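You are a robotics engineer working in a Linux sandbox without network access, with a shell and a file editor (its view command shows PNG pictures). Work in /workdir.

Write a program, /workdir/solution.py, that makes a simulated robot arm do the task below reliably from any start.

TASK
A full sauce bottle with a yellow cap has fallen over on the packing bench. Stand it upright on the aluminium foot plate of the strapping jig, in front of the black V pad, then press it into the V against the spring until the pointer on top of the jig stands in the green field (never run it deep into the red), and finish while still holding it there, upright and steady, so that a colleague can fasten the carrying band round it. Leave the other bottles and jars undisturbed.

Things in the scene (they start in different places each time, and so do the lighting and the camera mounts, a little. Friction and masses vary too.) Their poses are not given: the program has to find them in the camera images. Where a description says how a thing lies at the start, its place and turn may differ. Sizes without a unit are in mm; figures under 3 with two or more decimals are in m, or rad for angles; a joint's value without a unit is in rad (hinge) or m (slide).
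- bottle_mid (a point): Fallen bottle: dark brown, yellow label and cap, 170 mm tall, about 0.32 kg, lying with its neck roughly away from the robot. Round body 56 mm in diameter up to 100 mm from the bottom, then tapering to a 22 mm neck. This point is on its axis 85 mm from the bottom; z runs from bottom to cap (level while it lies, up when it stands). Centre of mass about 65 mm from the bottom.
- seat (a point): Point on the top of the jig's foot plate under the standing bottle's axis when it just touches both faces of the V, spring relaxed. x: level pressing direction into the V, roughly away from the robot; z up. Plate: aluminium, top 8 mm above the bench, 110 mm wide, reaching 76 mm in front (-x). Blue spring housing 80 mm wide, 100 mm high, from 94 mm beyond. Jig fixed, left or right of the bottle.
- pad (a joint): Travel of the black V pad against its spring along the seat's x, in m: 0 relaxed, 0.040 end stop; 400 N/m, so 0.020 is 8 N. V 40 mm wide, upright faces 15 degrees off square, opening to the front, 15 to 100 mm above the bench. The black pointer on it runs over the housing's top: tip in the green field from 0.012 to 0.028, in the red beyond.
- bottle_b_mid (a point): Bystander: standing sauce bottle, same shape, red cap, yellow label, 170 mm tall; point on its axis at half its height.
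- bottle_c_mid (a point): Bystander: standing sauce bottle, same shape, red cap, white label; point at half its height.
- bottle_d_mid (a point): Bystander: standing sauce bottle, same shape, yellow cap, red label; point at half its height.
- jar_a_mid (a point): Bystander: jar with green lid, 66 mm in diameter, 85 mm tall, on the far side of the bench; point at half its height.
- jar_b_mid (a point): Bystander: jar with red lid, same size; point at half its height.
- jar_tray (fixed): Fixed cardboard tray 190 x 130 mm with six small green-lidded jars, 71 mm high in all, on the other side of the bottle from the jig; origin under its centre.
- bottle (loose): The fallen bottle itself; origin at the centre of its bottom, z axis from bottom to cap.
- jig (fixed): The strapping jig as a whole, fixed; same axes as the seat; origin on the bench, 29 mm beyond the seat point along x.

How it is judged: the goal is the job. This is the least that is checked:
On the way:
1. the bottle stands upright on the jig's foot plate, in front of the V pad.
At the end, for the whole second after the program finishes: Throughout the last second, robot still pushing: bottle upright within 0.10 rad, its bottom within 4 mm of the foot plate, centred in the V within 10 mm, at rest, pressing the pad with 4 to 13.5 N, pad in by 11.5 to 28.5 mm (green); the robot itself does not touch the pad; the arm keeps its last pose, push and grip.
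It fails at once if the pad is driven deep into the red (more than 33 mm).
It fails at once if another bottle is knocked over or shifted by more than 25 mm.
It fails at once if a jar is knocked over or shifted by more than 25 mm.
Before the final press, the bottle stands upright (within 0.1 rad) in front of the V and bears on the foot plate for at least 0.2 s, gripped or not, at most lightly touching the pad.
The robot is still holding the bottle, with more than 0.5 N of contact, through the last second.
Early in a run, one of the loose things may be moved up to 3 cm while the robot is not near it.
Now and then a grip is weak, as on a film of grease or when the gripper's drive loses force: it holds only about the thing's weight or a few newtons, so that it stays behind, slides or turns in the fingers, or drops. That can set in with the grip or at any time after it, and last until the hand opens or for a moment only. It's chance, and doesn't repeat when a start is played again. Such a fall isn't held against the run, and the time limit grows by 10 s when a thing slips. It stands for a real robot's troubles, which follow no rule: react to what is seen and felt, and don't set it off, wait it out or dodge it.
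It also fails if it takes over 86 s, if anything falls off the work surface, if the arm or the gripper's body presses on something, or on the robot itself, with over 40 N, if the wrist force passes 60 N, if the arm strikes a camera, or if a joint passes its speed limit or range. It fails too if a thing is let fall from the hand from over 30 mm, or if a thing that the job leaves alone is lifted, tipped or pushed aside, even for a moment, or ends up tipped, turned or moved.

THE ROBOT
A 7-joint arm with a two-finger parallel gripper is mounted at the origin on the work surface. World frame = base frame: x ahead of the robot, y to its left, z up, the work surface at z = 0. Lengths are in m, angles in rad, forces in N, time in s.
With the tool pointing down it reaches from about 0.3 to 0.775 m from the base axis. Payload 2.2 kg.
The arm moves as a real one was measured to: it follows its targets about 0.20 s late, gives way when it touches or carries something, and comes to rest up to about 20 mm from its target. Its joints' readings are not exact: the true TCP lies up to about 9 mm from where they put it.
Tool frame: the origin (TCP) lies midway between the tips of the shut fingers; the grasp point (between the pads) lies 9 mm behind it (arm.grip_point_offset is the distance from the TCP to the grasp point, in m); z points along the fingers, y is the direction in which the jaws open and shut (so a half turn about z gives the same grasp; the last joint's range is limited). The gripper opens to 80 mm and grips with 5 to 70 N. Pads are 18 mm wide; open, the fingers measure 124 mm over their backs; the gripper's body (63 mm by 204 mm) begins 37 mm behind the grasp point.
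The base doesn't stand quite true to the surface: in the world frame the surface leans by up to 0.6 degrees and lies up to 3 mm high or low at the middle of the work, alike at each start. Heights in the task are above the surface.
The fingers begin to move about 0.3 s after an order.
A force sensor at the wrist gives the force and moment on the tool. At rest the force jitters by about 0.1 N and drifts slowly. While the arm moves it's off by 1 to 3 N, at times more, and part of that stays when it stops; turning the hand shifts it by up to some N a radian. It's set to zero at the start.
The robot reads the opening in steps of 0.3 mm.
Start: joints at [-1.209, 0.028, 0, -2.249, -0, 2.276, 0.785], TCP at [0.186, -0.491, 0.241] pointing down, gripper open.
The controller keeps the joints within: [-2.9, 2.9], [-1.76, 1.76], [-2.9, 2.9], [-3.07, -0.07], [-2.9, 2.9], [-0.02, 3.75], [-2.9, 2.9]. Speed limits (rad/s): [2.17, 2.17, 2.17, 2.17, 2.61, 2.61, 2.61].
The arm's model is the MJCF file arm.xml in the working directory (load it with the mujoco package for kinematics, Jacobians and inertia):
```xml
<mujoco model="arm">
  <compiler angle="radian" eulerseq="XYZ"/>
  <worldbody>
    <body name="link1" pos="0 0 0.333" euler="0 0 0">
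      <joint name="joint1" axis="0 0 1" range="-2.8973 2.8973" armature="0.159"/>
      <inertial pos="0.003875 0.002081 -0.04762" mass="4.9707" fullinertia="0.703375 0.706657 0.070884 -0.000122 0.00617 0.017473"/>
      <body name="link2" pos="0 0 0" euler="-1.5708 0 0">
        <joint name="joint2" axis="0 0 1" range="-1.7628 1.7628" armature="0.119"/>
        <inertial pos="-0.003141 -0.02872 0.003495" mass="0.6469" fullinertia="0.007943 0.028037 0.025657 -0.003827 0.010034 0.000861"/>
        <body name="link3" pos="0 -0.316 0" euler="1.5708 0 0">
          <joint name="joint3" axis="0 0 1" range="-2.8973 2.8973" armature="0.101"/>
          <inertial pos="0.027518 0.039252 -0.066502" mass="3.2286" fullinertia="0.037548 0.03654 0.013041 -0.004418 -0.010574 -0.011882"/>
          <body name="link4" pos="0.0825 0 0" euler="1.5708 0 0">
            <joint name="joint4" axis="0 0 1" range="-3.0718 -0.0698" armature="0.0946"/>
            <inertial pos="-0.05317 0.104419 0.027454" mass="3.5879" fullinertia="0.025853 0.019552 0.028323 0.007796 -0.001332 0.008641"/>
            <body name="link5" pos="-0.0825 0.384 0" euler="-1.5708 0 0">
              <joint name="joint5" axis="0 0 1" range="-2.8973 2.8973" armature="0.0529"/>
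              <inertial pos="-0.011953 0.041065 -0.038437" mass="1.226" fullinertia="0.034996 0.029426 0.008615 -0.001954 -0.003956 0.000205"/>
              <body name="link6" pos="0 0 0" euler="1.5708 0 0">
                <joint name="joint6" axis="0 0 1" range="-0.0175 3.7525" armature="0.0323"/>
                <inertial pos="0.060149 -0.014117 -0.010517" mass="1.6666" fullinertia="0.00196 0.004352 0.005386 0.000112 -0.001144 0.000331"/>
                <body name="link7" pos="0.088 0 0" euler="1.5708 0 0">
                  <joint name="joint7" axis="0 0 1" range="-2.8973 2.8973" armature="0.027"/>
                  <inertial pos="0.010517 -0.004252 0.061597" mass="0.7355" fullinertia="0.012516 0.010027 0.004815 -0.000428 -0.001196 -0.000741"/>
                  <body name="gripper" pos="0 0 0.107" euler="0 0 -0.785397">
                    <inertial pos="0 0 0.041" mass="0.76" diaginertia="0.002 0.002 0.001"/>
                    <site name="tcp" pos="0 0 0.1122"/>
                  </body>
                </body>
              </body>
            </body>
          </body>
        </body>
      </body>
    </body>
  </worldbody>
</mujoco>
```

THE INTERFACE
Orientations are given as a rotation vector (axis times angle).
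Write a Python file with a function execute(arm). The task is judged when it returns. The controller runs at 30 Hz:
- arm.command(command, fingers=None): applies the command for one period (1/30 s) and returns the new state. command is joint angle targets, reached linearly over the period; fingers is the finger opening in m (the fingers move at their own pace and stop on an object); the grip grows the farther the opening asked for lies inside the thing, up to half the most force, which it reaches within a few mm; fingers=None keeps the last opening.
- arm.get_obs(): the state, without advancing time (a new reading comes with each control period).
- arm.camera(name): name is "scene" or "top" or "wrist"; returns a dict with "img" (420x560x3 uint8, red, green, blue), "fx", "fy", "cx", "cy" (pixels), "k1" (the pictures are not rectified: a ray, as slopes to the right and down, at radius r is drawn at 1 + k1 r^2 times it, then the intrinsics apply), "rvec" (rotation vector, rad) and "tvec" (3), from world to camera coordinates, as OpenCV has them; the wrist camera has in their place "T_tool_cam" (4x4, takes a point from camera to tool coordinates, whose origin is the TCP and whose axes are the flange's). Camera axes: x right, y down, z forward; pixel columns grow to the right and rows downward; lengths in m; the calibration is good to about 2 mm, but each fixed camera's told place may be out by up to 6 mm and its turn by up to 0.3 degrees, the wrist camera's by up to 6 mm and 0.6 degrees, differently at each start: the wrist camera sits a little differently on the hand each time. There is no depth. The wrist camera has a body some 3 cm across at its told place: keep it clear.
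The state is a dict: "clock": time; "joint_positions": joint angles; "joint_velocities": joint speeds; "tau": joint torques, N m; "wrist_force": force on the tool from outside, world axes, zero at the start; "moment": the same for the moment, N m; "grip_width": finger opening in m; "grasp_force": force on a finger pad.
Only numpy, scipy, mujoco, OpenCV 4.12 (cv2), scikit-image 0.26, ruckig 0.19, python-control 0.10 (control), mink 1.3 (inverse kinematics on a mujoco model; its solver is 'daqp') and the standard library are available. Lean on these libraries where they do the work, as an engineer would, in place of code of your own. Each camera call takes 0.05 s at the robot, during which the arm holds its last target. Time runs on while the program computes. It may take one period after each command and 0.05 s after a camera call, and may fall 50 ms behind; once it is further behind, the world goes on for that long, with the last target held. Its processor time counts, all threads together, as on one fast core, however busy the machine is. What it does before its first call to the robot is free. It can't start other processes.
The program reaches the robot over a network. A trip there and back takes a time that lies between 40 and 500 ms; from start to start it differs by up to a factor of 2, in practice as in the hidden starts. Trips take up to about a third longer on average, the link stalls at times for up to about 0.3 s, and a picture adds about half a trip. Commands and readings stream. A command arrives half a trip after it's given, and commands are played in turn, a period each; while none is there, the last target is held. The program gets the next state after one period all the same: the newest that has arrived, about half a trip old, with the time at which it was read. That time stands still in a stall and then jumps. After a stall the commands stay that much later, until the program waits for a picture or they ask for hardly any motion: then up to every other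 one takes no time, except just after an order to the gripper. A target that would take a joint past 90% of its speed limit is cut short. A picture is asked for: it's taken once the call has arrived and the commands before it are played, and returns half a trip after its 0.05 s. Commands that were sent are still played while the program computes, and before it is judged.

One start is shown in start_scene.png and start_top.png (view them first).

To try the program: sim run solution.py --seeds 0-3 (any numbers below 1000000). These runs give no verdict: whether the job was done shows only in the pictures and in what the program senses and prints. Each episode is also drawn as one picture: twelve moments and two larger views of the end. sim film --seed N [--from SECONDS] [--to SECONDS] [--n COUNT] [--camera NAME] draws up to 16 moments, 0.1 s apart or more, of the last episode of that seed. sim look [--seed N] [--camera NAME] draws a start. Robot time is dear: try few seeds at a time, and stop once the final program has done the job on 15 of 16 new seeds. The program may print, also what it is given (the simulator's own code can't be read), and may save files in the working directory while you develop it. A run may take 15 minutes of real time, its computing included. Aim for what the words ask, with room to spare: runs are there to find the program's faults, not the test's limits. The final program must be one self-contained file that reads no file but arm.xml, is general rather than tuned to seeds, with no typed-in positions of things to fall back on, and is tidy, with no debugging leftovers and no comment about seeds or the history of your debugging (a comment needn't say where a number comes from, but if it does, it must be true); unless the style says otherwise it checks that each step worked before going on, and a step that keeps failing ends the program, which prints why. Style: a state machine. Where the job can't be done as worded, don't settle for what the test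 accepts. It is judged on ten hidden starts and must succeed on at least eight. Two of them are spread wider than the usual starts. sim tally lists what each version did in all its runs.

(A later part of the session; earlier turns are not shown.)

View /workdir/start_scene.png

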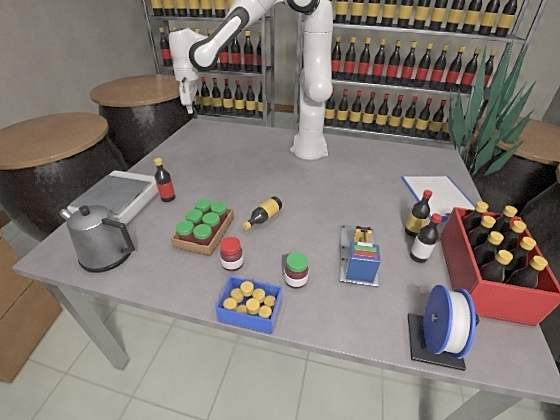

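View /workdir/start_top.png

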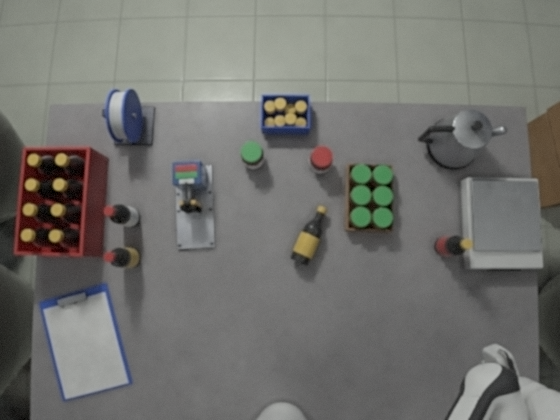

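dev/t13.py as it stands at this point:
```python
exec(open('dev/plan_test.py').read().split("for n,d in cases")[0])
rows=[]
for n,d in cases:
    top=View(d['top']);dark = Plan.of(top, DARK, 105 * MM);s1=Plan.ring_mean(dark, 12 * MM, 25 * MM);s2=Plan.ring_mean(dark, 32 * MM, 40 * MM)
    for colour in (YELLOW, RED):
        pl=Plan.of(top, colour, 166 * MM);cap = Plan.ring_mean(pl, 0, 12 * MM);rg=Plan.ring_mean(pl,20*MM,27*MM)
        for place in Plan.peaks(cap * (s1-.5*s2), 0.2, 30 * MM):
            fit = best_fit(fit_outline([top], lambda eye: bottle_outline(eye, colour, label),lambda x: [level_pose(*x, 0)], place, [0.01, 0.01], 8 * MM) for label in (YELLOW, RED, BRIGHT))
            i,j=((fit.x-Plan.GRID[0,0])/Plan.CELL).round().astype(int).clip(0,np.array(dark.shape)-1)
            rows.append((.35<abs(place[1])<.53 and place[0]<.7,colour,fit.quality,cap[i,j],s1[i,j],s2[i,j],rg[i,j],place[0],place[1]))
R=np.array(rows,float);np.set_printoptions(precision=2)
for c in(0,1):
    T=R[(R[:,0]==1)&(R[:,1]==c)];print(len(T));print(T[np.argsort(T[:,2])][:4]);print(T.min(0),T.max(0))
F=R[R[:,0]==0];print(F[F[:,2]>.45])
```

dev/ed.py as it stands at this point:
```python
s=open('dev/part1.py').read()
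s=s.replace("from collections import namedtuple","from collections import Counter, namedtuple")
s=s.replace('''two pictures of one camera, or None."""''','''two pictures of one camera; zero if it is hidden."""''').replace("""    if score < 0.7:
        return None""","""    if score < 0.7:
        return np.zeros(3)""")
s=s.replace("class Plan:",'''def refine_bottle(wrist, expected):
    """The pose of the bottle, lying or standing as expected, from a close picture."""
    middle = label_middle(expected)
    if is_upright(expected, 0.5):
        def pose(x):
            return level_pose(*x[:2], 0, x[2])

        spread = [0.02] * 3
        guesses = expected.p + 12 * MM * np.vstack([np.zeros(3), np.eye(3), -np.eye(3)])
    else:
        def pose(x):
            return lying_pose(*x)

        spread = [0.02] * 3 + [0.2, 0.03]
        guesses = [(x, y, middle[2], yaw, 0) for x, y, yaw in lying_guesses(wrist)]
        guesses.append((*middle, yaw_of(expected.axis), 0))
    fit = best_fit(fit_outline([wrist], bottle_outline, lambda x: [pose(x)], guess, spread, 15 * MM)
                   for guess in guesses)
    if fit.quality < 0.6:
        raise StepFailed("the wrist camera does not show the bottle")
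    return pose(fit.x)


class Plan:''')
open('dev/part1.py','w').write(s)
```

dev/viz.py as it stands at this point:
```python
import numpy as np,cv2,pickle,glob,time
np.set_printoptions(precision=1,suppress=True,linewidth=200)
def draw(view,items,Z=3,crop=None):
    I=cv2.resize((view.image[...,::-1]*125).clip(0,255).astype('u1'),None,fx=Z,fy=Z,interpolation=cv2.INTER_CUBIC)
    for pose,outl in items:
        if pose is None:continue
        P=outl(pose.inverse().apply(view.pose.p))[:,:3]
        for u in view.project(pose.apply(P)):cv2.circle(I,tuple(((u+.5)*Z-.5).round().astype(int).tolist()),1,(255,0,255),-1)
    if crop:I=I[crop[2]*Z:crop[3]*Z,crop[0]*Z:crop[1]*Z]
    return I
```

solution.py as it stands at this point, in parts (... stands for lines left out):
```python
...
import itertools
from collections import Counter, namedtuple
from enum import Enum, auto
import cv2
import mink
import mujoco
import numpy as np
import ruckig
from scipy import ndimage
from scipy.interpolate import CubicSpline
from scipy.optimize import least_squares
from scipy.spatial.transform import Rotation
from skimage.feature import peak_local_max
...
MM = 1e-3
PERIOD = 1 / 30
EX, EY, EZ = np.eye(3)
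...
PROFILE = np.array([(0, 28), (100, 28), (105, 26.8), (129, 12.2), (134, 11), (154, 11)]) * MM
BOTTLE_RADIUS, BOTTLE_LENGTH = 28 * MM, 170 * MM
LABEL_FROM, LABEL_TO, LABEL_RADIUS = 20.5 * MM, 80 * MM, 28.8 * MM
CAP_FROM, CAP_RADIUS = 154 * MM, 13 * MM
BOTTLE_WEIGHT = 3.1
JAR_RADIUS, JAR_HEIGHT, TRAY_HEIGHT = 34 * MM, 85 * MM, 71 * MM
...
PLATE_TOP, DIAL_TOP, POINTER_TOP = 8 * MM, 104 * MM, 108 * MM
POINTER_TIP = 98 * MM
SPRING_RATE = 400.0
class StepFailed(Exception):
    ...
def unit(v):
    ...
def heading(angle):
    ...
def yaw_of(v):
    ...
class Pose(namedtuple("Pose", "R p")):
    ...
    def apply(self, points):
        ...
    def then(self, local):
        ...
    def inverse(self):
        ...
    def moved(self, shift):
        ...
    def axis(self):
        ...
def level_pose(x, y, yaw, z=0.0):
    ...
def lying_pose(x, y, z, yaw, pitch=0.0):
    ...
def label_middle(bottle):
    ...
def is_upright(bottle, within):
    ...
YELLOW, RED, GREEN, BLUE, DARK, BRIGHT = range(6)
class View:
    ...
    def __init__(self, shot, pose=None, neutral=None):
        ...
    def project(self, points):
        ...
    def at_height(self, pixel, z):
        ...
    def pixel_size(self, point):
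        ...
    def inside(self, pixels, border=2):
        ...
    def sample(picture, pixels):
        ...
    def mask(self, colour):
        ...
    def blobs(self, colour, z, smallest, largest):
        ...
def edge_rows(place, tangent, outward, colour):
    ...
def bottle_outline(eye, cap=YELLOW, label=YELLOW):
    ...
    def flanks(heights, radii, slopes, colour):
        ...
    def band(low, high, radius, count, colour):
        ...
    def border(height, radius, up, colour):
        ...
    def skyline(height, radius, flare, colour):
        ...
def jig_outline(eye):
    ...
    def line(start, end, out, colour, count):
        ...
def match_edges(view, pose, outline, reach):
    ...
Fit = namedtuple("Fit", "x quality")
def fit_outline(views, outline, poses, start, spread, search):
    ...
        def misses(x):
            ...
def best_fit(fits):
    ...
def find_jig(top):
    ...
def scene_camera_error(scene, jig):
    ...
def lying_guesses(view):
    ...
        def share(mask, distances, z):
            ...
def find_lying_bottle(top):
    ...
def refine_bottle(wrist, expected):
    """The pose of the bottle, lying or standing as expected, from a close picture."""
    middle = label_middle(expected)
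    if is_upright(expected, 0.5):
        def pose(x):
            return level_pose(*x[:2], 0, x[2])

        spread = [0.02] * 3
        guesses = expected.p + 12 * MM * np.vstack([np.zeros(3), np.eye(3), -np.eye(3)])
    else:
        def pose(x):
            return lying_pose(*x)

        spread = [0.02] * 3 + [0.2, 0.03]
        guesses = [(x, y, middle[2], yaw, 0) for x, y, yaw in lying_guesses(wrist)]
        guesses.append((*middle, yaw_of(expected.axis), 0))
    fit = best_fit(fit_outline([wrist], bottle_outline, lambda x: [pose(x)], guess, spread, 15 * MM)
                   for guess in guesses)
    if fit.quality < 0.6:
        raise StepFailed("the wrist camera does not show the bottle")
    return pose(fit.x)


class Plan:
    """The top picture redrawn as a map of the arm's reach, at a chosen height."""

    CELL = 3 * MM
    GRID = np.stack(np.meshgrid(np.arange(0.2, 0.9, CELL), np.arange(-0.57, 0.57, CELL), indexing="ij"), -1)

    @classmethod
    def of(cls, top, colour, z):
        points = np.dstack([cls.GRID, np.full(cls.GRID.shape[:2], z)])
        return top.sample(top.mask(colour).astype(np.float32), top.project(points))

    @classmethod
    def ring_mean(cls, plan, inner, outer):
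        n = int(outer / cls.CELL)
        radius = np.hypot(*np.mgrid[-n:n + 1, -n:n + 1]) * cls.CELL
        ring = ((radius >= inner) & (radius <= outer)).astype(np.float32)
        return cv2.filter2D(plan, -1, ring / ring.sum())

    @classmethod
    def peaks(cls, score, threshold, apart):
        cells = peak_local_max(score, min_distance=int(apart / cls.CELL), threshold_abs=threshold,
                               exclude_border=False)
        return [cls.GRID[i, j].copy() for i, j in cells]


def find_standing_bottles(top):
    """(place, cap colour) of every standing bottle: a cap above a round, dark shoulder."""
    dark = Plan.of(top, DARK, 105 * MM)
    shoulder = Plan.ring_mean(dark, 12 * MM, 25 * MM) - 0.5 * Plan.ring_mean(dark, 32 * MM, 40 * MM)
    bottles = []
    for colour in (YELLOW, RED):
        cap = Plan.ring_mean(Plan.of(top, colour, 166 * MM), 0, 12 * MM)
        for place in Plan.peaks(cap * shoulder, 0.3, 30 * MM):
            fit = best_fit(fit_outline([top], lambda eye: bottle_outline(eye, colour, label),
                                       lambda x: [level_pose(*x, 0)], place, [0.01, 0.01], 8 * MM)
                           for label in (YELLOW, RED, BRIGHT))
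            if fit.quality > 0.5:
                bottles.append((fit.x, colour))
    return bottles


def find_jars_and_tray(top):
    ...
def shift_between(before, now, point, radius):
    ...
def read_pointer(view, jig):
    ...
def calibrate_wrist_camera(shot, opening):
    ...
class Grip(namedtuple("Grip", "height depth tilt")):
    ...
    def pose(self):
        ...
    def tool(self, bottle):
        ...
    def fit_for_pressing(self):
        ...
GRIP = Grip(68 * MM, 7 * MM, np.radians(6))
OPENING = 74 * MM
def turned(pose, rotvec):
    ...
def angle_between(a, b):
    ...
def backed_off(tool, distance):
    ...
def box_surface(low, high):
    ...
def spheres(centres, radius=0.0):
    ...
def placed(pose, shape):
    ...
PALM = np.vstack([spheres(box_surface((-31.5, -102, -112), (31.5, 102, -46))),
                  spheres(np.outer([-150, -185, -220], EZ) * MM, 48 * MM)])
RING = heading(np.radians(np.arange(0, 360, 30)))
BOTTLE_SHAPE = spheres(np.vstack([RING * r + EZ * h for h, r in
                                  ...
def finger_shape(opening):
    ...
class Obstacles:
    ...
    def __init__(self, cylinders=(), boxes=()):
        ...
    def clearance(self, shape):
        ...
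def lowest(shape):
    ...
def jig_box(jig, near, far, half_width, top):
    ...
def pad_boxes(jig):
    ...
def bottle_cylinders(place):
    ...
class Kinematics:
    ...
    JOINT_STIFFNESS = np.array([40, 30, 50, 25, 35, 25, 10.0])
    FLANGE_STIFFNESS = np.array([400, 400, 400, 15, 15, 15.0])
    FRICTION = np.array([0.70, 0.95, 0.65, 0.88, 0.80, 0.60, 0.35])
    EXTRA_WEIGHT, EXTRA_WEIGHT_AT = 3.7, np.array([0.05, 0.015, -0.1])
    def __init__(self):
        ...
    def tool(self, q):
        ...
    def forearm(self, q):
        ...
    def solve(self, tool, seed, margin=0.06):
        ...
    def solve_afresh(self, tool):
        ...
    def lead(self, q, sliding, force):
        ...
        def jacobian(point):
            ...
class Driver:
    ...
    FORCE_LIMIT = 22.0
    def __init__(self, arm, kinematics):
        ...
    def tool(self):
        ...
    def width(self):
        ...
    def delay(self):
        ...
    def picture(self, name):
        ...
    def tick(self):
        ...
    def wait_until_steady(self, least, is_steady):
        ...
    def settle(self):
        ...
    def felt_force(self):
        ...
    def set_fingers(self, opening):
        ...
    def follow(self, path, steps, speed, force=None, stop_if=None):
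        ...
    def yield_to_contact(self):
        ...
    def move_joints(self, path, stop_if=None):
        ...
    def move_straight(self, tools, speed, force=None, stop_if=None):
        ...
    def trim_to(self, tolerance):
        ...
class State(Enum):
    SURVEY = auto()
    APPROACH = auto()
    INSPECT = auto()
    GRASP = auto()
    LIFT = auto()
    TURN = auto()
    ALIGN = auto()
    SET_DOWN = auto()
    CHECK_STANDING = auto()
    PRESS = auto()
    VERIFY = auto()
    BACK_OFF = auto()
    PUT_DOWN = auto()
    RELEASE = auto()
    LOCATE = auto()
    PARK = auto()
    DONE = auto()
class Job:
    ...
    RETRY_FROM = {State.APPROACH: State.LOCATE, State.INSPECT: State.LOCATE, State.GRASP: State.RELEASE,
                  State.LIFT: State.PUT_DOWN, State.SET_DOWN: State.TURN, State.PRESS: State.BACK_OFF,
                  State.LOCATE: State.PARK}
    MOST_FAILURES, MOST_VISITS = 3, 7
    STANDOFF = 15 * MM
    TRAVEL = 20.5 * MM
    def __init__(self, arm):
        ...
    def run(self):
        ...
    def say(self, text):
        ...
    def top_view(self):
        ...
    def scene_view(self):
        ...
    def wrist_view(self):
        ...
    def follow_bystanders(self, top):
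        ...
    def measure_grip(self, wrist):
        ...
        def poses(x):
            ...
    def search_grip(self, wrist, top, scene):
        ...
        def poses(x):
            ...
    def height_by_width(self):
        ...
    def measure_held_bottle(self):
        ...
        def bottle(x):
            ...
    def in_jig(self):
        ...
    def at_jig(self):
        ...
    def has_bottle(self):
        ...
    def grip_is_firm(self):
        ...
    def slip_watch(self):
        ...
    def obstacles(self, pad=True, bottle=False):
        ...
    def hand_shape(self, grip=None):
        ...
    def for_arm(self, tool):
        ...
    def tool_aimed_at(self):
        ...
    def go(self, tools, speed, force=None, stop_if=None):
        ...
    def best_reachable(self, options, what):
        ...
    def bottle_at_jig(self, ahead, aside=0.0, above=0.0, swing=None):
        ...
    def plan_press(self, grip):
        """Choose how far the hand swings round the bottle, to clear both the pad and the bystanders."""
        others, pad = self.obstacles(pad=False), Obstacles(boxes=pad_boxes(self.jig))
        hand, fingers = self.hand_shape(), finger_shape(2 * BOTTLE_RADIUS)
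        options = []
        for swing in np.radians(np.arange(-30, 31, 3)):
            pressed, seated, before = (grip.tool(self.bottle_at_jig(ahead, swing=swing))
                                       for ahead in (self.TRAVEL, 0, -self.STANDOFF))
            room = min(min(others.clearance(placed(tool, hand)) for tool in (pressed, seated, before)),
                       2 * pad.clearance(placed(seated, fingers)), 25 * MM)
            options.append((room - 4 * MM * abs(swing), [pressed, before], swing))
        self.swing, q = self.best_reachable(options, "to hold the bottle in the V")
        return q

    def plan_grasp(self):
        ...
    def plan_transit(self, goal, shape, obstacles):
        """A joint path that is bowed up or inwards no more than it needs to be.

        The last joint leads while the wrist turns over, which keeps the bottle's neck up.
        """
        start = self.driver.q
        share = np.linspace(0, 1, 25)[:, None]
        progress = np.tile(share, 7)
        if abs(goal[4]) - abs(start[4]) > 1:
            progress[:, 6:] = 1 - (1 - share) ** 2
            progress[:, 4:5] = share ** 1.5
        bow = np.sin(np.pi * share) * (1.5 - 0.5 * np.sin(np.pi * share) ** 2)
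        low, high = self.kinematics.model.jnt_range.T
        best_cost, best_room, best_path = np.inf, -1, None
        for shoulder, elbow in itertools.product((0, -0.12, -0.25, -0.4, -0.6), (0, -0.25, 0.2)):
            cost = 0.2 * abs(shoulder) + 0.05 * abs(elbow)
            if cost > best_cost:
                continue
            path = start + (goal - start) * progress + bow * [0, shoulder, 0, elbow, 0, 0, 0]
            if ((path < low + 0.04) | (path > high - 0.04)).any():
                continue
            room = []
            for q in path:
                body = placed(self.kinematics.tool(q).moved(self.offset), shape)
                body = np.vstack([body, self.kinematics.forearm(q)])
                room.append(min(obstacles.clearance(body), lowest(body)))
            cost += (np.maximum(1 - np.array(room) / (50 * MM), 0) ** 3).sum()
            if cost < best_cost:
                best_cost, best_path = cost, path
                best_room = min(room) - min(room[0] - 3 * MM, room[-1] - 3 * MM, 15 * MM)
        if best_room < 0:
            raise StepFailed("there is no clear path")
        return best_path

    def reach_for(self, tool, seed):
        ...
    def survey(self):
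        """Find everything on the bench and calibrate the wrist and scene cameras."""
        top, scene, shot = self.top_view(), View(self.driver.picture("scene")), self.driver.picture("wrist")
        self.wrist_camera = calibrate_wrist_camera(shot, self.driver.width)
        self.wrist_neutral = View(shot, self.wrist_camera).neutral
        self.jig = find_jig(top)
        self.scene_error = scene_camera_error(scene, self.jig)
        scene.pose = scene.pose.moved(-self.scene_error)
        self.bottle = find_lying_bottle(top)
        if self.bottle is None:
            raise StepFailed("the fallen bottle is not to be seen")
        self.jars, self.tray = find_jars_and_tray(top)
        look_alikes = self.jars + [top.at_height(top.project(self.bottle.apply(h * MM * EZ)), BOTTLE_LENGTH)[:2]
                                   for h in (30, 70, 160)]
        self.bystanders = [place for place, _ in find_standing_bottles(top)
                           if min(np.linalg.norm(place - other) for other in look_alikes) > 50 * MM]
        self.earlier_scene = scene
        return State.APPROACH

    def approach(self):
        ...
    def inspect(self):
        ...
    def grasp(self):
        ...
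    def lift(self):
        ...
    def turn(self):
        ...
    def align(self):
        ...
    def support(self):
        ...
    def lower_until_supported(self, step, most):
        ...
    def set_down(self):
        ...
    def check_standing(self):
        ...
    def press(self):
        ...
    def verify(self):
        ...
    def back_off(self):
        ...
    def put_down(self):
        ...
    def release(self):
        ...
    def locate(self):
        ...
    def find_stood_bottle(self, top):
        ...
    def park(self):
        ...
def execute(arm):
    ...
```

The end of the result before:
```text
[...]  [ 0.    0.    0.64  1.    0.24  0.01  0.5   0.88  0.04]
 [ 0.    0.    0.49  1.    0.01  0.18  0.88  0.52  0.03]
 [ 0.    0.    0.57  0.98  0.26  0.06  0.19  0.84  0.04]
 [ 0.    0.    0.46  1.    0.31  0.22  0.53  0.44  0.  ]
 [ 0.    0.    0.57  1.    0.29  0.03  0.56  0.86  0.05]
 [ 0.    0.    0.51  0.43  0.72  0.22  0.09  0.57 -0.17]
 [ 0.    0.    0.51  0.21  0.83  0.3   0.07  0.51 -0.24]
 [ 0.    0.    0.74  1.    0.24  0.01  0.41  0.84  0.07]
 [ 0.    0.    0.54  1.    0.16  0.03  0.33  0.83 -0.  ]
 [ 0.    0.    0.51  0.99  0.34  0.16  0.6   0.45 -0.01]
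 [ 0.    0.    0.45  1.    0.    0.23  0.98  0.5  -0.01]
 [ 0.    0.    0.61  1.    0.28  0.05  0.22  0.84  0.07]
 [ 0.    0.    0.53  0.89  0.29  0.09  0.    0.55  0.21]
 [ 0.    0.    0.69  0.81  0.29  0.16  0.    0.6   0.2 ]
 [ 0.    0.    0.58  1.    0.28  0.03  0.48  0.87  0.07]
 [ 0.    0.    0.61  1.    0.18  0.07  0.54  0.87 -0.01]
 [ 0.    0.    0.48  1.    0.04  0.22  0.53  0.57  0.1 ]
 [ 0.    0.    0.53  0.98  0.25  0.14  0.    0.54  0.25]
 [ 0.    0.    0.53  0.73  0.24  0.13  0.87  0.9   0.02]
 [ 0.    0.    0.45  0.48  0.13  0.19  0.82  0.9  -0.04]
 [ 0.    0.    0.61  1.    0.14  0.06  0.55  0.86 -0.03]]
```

```bash
cd /workdir; cat >> dev/t13.py <<'E'
print('TRUE');T=R[(R[:,0]==1)&(R[:,2]>.55)];print(len(T),T.min(0),T.max(0));print(T[np.argsort(T[:,4])][:10])
E
python dev/t13.py | sed -n '/TRUE/,$p'
```

```text
TRUE
96 [ 1.    0.    0.63  0.84  0.53  0.    0.    0.38 -0.48] [1.   1.   0.79 1.   0.75 0.34 0.98 0.64 0.5 ]
[[ 1.    1.    0.77  1.    0.53  0.11  0.91  0.56  0.48]
 [ 1.    1.    0.78  1.    0.54  0.08  0.79  0.58  0.47]
 [ 1.    0.    0.63  1.    0.55  0.01  0.    0.55 -0.37]
 [ 1.    1.    0.71  1.    0.58  0.13  0.98  0.57  0.48]
 [ 1.    0.    0.65  1.    0.58  0.17  0.11  0.51 -0.42]
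 [ 1.    1.    0.67  1.    0.59  0.11  0.86  0.64  0.46]
 [ 1.    1.    0.71  1.    0.59  0.08  0.79  0.57  0.46]
 [ 1.    0.    0.63  0.97  0.59  0.12  0.01  0.52 -0.43]
 [ 1.    1.    0.73  1.    0.59  0.    0.18  0.54  0.36]
 [ 1.    1.    0.78  0.98  0.59  0.03  0.06  0.38  0.44]]
```

```bash
cd /workdir; cat > dev/ed.py <<'E'
s=open('solution.py').read()
def R(a,b):
    global s
    assert s.count(a)==1,(s.count(a),a);s=s.replace(a,b)
R("""    shoulder = Plan.ring_mean(dark, 12 * MM, 25 * MM) - 0.5 * Plan.ring_mean(dark, 32 * MM, 40 * MM)
""","""    shoulder, around = Plan.ring_mean(dark, 12 * MM, 25 * MM), Plan.ring_mean(dark, 32 * MM, 40 * MM)
""")
R("Plan.peaks(cap * shoulder, 0.3,","Plan.peaks(cap * (shoulder - 0.5 * around), 0.25,")
R("            if fit.quality > 0.5:\n                bottles","            if fit.quality > 0.52 and Plan.at(cap, fit.x) > 0.65 and Plan.at(shoulder, fit.x) > 0.45:\n                bottles")
R("""    @classmethod
    def peaks""","""    @classmethod
    def at(cls, plan, place):
        return ndimage.map_coordinates(plan, (place - cls.GRID[0, 0])[:, None] / cls.CELL, order=1)[0]

    @classmethod
    def peaks""")
R(""", threshold_abs=threshold,
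                               exclude_border=False)""",", threshold_abs=threshold)")
R("np.arange(-0.57, 0.57, CELL)","np.arange(-0.59, 0.59, CELL)")
a=s.index("        look_alikes =");b=s.index("        self.earlier_scene = scene")
s=s[:a]+"        self.bystanders = [place for place, _ in find_standing_bottles(top)]\n"+s[b:]
R("""            options.append((room - 4 * MM * abs(swing), [pressed, before], swing))""","""            # Pointing straight away from the base takes the forearm's roll to the end of its range.
            radial = max(0.2 - abs(yaw_of(seated.axis) - yaw_of(seated.p)), 0)
            options.append((room - 4 * MM * abs(swing) - 40 * MM * radial, [pressed, before], swing))""")
R("            cost += (np.maximum(1 - np.array(room) / (50 * MM), 0) ** 3).sum()","            cost += (np.maximum(1 - np.array(room) / ((30 + 25 * bow[:, 0]) * MM), 0) ** 2).sum()")
open('solution.py','w').write(s)
E
python dev/ed.py; python dev/plan_test.py | cut -c1-200; cat > dev/go.sh <<'E'
cd /workdir; cat solution.py dev/hook.py $2 > dev/run.py; sim run dev/run.py --seeds $1
E
sh dev/go.sh 6
```

```text
p0 3 2 appr 100 grasp 16 12 roll -9 h 68 | turn 34 T 4.1 zmax 0.13 rmin 0.48 rmax 0.62 neck 0.00 v 1.3 hover [-60.  20.  43.] sw -21 16 [-0.6  0.5  0.  -2.3  2.7  1.9 -2.2] cpu 1.0 0.3
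p1 3 2 appr 131 grasp 63 20 roll 0 h 68 | turn 33 T 3.9 zmax 0.18 rmin 0.45 rmax 0.66 neck 0.00 v 1.3 hover [-40.  -0.  43.] sw -6 40 [-0.7  0.6 -0.  -2.1  2.5  2.  -2.1] cpu 1.0 0.7
p2 3 2 appr 84 grasp 29 20 roll 0 h 68 | turn 35 T 4.2 zmax 0.12 rmin 0.44 rmax 0.55 neck -0.09 v 1.3 hover [-40. -45.  43.] sw 15 27 [ 0.7  0.5 -0.  -2.5 -2.5  1.8 -2.5] cpu 1.3 0.4
p3 3 2 appr 83 grasp 23 17 roll 3 h 68 | turn 32 T 4.1 zmax 0.12 rmin 0.55 rmax 0.65 neck -0.13 v 1.3 hover [-40.   0.  43.] sw 6 36 [ 0.6  0.6  0.  -2.1 -2.4  1.9 -2.6] cpu 1.2 0.5
p4 3 2 appr 118 grasp 75 20 roll 0 h 68 | turn 30 T 4.2 zmax 0.12 rmin 0.45 rmax 0.61 neck -0.08 v 1.3 hover [-40.   0.  43.] sw 0 86 [ 0.5  0.5  0.  -2.3 -2.4  1.9 -2.6] cpu 0.8 0.3
p5 3 2 appr 71 grasp 25 20 roll 0 h 54 | turn 33 T 4.0 zmax 0.22 rmin 0.55 rmax 0.65 neck -0.45 v 1.3 hover [-40.  -0.  43.] sw -21 16 [ 0.6  1.1 -1.  -2.2 -2.8  2.1 -1.6] cpu 0.9 0.5
p6 3 2 appr 129 grasp 93 20 roll 0 h 68 | turn 32 T 4.2 zmax 0.12 rmin 0.43 rmax 0.63 neck -0.09 v 1.3 hover [-40.   0.  43.] sw 0 86 [ 0.5  0.6 -0.  -2.2 -2.5  2.  -2.5] cpu 0.8 0.3
p7 3 2 appr 94 grasp 25 20 roll 0 h 68 | turn 22 T 4.2 zmax 0.17 rmin 0.46 rmax 0.55 neck 0.00 v 1.3 hover [-40.  -0.  43.] sw 0 77 [-0.6  0.4  0.  -2.5  2.7  1.8 -2.3] cpu 0.8 0.6
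10 3 2 appr 95 grasp 43 20 roll 0 h 68 | turn 31 T 4.2 zmax 0.12 rmin 0.54 rmax 0.67 neck -0.08 v 1.3 hover [-40.   0.  43.] sw 0 44 [ 0.6  0.7  0.  -2.  -2.2  2.  -2.7] cpu 0.8 0.4
11 3 2 appr 97 grasp 47 20 roll 0 h 68 | turn 32 T 4.1 zmax 0.12 rmin 0.45 rmax 0.60 neck -0.07 v 1.3 hover [-40.   0.  43.] sw 0 86 [ 0.5  0.5  0.  -2.3 -2.3  1.9 -2.6] cpu 0.8 0.3
12 3 2 appr 105 grasp 34 20 roll 0 h 68 | turn 29 T 4.4 zmax 0.13 rmin 0.49 rmax 0.61 neck -0.01 v 1.3 hover [-40.  -0.  43.] sw 3 70 [-0.7  0.5  0.2 -2.3  2.8  2.  -2.4] cpu 1.0 0.4
13 3 2 appr 75 grasp 37 20 roll 0 h 68 | turn 33 T 4.5 zmax 0.18 rmin 0.45 rmax 0.59 neck -0.01 v 1.3 hover [-40.  -0.  43.] sw 0 86 [-0.5  0.5  0.  -2.4  2.7  1.9 -2.3] cpu 0.9 0.6
14 3 2 appr 74 grasp 15 7 roll -15 h 68 | turn 30 T 3.8 zmax 0.18 rmin 0.48 rmax 0.60 neck 0.00 v 1.3 hover [-40.  -0.  43.] sw 0 51 [-0.6  0.6 -0.  -2.3  2.3  1.9 -2.1] cpu 1.1 0.8
15 3 2 appr 94 grasp 49 20 roll 0 h 68 | turn 34 T 4.2 zmax 0.16 rmin 0.43 rmax 0.56 neck -0.08 v 1.3 hover [-40.   0.  43.] sw 0 86 [ 0.6  0.5  0.1 -2.4 -2.2  1.8 -2.6] cpu 1.2 0.7
16 3 2 appr 93 grasp 61 20 roll 0 h 68 | turn 35 T 4.4 zmax 0.17 rmin 0.39 rmax 0.59 neck -0.01 v 1.3 hover [-40.  -0.  43.] sw 0 73 [-0.5  0.5  0.  -2.4  2.6  1.9 -2.2] cpu 1.9 0.5
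17 3 2 appr 99 grasp 80 20 roll 0 h 68 | turn 34 T 4.2 zmax 0.17 rmin 0.46 rmax 0.61 neck -0.09 v 1.3 hover [-40.   0.  43.] sw 0 57 [ 0.6  0.6  0.  -2.3 -2.4  1.9 -2.6] cpu 0.9 0.7
18 3 2 appr 162 grasp 77 20 roll 0 h 68 | turn 34 T 4.2 zmax 0.13 rmin 0.44 rmax 0.65 neck -0.00 v 1.3 hover [-40.  -0.  43.] sw 6 81 [-0.7  0.6  0.2 -2.2  2.8  2.1 -2.4] cpu 1.0 0.2
19 3 2 appr 84 grasp 48 20 roll 0 h 68 | turn 35 T 4.2 zmax 0.16 rmin 0.39 rmax 0.58 neck -0.00 v 1.3 hover [-40.  -0.  43.] sw 0 52 [-0.8  0.5  0.3 -2.4  2.8  1.9 -2.4] cpu 0.6 0.4
20 3 2 appr 58 grasp 14 12 roll 9 h 54 | turn 33 T 4.5 zmax 0.17 rmin 0.38 rmax 0.54 neck -0.09 v 1.3 hover [-40.  -0.  43.] sw 0 86 [-0.5  0.5  0.  -2.5  2.7  1.8 -2.3] cpu 1.1 0.7
21 3 2 appr 100 grasp 86 20 roll 0 h 68 | turn 28 T 4.0 zmax 0.11 rmin 0.42 rmax 0.58 neck -0.05 v 1.3 hover [-40.   0.  43.] sw 0 86 [ 0.7  0.5  0.1 -2.3 -2.2  1.8 -2.6] cpu 0.8 0.7
22 3 2 appr 103 grasp 28 20 roll 0 h 68 | turn 30 T 3.8 zmax 0.12 rmin 0.50 rmax 0.65 neck -0.00 v 1.3 hover [-40.  -0.  43.] sw 0 86 [-0.5  0.6 -0.  -2.1  2.5  2.  -2.1] cpu 1.3 0.5
23 3 2 appr 97 grasp 86 20 roll 0 h 68 | turn 35 T 4.5 zmax 0.17 rmin 0.44 rmax 0.55 neck -0.10 v 1.3 hover [-40. -45.  43.] sw 0 38 [ 0.7  0.5  0.  -2.4 -2.2  1.8 -2.5] cpu 0.9 0.5
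24 3 2 appr 106 grasp 26 20 roll 0 h 68 | turn 34 T 4.2 zmax 0.17 rmin 0.42 rmax 0.59 neck -0.00 v 1.3 hover [-40.  -0.  43.] sw 0 86 [-0.5  0.5  0.  -2.4  2.7  1.9 -2.3] cpu 1.2 0.7
25 3 2 appr 97 grasp 87 20 roll 0 h 68 | turn 31 T 4.2 zmax 0.16 rmin 0.45 rmax 0.62 neck -0.18 v 1.3 hover [-40.  -0.  43.] sw 21 15 [ 1.2  0.6 -0.5 -2.3 -2.7  2.1 -2.2] cpu 0.6 0.6
26 3 2 appr 110 grasp 41 20 roll 0 h 68 | turn 30 T 4.2 zmax 0.13 rmin 0.44 rmax 0.56 neck -0.14 v 1.3 hover [-40.   0.  43.] sw 0 86 [ 0.7  0.5 -0.2 -2.5 -2.7  1.9 -2.3] cpu 1.1 0.4
27 3 2 appr 117 grasp 58 20 roll 0 h 68 | turn 35 T 4.4 zmax 0.16 rmin 0.39 rmax 0.59 neck -0.00 v 1.3 hover [-40.   0.  43.] sw 3 84 [-0.7  0.5  0.3 -2.4  2.8  2.  -2.4] cpu 0.8 0.6
28 3 2 appr 95 grasp 43 20 roll 0 h 68 | turn 32 T 3.9 zmax 0.17 rmin 0.51 rmax 0.60 neck -0.07 v 1.3 hover [-40.   0.  43.] sw 0 86 [ 0.6  0.6  0.  -2.3 -2.3  1.9 -2.6] cpu 0.9 0.7
29 3 2 appr 116 grasp 68 20 roll 0 h 68 | turn 30 T 3.9 zmax 0.12 rmin 0.43 rmax 0.56 neck -0.07 v 1.3 hover [-40.   0.  43.] sw 0 74 [ 0.6  0.5  0.  -2.5 -2.4  1.8 -2.5] cpu 1.5 0.5
30 3 2 appr 94 grasp 19 10 roll 12 h 68 | turn 26 T 4.1 zmax 0.12 rmin 0.48 rmax 0.54 neck -0.27 v 1.3 hover [-40.   0.  43.] sw 0 86 [ 0.6  0.4 -0.  -2.6 -2.6  1.8 -2.4] cpu 1.5 0.8
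31 3 2 appr 99 grasp 69 20 roll 0 h 68 | turn 26 T 4.2 zmax 0.12 rmin 0.43 rmax 0.56 neck -0.01 v 1.3 hover [-40.  -0.  43.] sw -9 35 [-0.6  0.5  0.  -2.5  2.7  1.9 -2.3] cpu 1.6 0.9
32 3 2 appr 93 grasp 21 12 roll -9 h 68 | turn 34 T 4.1 zmax 0.18 rmin 0.43 rmax 0.59 neck 0.00 v 1.3 hover [-40.  -0.  43.] sw 0 86 [-0.5  0.5  0.  -2.4  2.7  1.9 -2.3] cpu 1.1 0.8
33 3 2 appr 111 grasp 56 20 roll 0 h 68 | turn 29 T 4.3 zmax 0.14 rmin 0.52 rmax 0.65 neck -0.00 v 1.3 hover [-40.  -0.  43.] sw 3 84 [-0.5  0.6  0.1 -2.2  2.8  2.  -2.3] cpu 1.0 0.7
seed 6: ran (27.43 s, 0.88 s of it while the program computed)
  peaks (forces smoothed over 0.04 s; joint_speed as a share of its limit): {'wrist_N': 9.59, 'joint_speed': 0.63}
  printed:
      0.0 s  SURVEY
      0.9 s  APPROACH  | grip [68.0, 7.0, 104.7] off [0.0, 0.0, 0.0] err [-0.0, 0.0, -0.0] F [0.1, -0.0, -0.0] w 80.5 gf 0 Q [0.68, 0.49, 0.49, 0.67]
      3.6 s  INSPECT  | grip [68.0, 7.0, 104.7] off [0.0, 0.0, 0.0] err [0.6, 0.2, -1.0] F [-2.2, -0.9, -0.0] w 74.0 gf 0 Q []
      4.7 s  GRASP  | grip [68.0, 7.0, 104.7] off [-2.8, 0.7, 0.9] err [0.6, 0.1, -1.0] F [-2.2, -0.6, 0.1] w 74.0 gf 0 Q [0.49, 0.67, 0.92, 0.92]
      8.3 s  LIFT  | grip [68.0, 7.0, 104.7] off [-2.8, 0.7, 0.9] err [1.6, -0.7, 0.2] F [-2.3, -0.4, -0.1] w 55.0 gf 35 Q []
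     10.3 s  TURN  | grip [68.2, 9.9, 134.0] off [-2.8, 0.7, 0.9] err [2.2, -0.5, 1.0] F [-2.3, -0.5, -3.6] w 55.0 gf 35 Q [0.91]
     14.8 s  ALIGN  | grip [68.2, 9.9, 134.0] off [-2.8, 0.7, 0.9] err [-0.3, -0.9, -3.6] F [-0.2, -0.4, -4.4] w 55.0 gf 35 jig [-189.0, -256.5, 20.4] sw 0 Q []
     16.1 s  SET_DOWN  | grip [68.4, 10.7, 134.2] off [-7.7, -1.4, -6.7] err [-0.2, -0.9, -3.5] F [-0.1, -0.5, -4.2] w 55.0 gf 35 jig [-46.8, -2.6, 24.0] sw 0 Q [0.7, 0.49, 0.49, 0.68]
     20.0 s  CHECK_STANDING  | grip [68.4, 10.7, 134.2] off [-7.7, -1.4, -6.7] err [-0.0, -1.1, 3.5] F [-1.3, -0.8, 1.2] w 55.0 gf 35 jig [-46.8, -2.6, 24.0] sw 0 Q []
     21.2 s  PRESS  | grip [68.4, 10.7, 134.1] off [-5.4, -0.7, -8.5] err [-0.0, -1.1, 3.5] F [-1.2, -0.8, 1.1] w 55.0 gf 35 jig [-12.4, 0.3, 1.6] sw 0 Q [0.86, 0.65]
     24.7 s  VERIFY  | grip [68.4, 10.7, 134.1] off [-5.4, -0.7, -8.5] err [0.6, -0.5, 4.0] F [-9.6, -0.5, 0.6] w 55.0 gf 35 jig [-12.4, 0.3, 1.6] sw 0 Q []
     25.9 s  pad in by 20.7 mm (pointer [17.5 20.5], bottle 20.9), push 9.5 N, support 4.9 N, 0.9 mm off centre, 2.5 mm up, tilt 0.013 rad
     25.9 s  done: the bottle is held in the V with the pointer in the green field
    dev/r_626_224.pkl delay 0.33692857142857147
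seed 6 drawn, picture: /workdir/pics/film_11_6.png
1 run
```

View /workdir/pics/film_11_6.png

```bash
cd /workdir; cat > dev/show.py <<'E'
import sys;sys.path.insert(0,'.');sys.path.insert(0,'dev')
from solution import *
from viz import *
rec=pickle.load(open(sys.argv[1],'rb'));P=rec['P'];jig=Pose(*rec['jig']);ims=[]
lo=int(sys.argv[2]) if len(sys.argv)>2 else 3
for i,(n,x,o) in enumerate(P):
    if i<lo:continue
    best=None
    for k,q,vs,isj in rec['F']:
        if isj or not i<k<=i+3:continue
        for vp,p in vs:
            kind='top' if vp[1][2]>1 else 'scene' if vp[1][0]>1 else 'wrist'
            if kind==n and (kind=='wrist' or len(vs)>1) and (best is None or q>best[0]):best=q,vp,p
    if best is None:continue
    v=View(x,Pose(*best[1]));b=Pose(*best[2])
    if n=='wrist':I=draw(v,[(b,bottle_outline)],1)
    else:
        u=v.project(b.p+[.04,0,.07]).astype(int).clip([70,53],[489,366]);I=draw(v,[(b,bottle_outline),(jig,jig_outline)],4,(u[0]-70,u[0]+70,u[1]-52,u[1]+53))
    cv2.putText(I,'%d %s %.1f q%.2f'%(i,n,o['clock'],best[0]),(5,18),0,.6,(0,255,255),2);ims.append(I)
ims=ims[:12]
while len(ims)%3:ims.append(ims[0]*0)
cv2.imwrite('dev/m.png',np.vstack([np.hstack(ims[i:i+3]) for i in range(0,len(ims),3)]))
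E
python dev/show.py dev/r_626_224.pkl
```

View /workdir/dev/m.png

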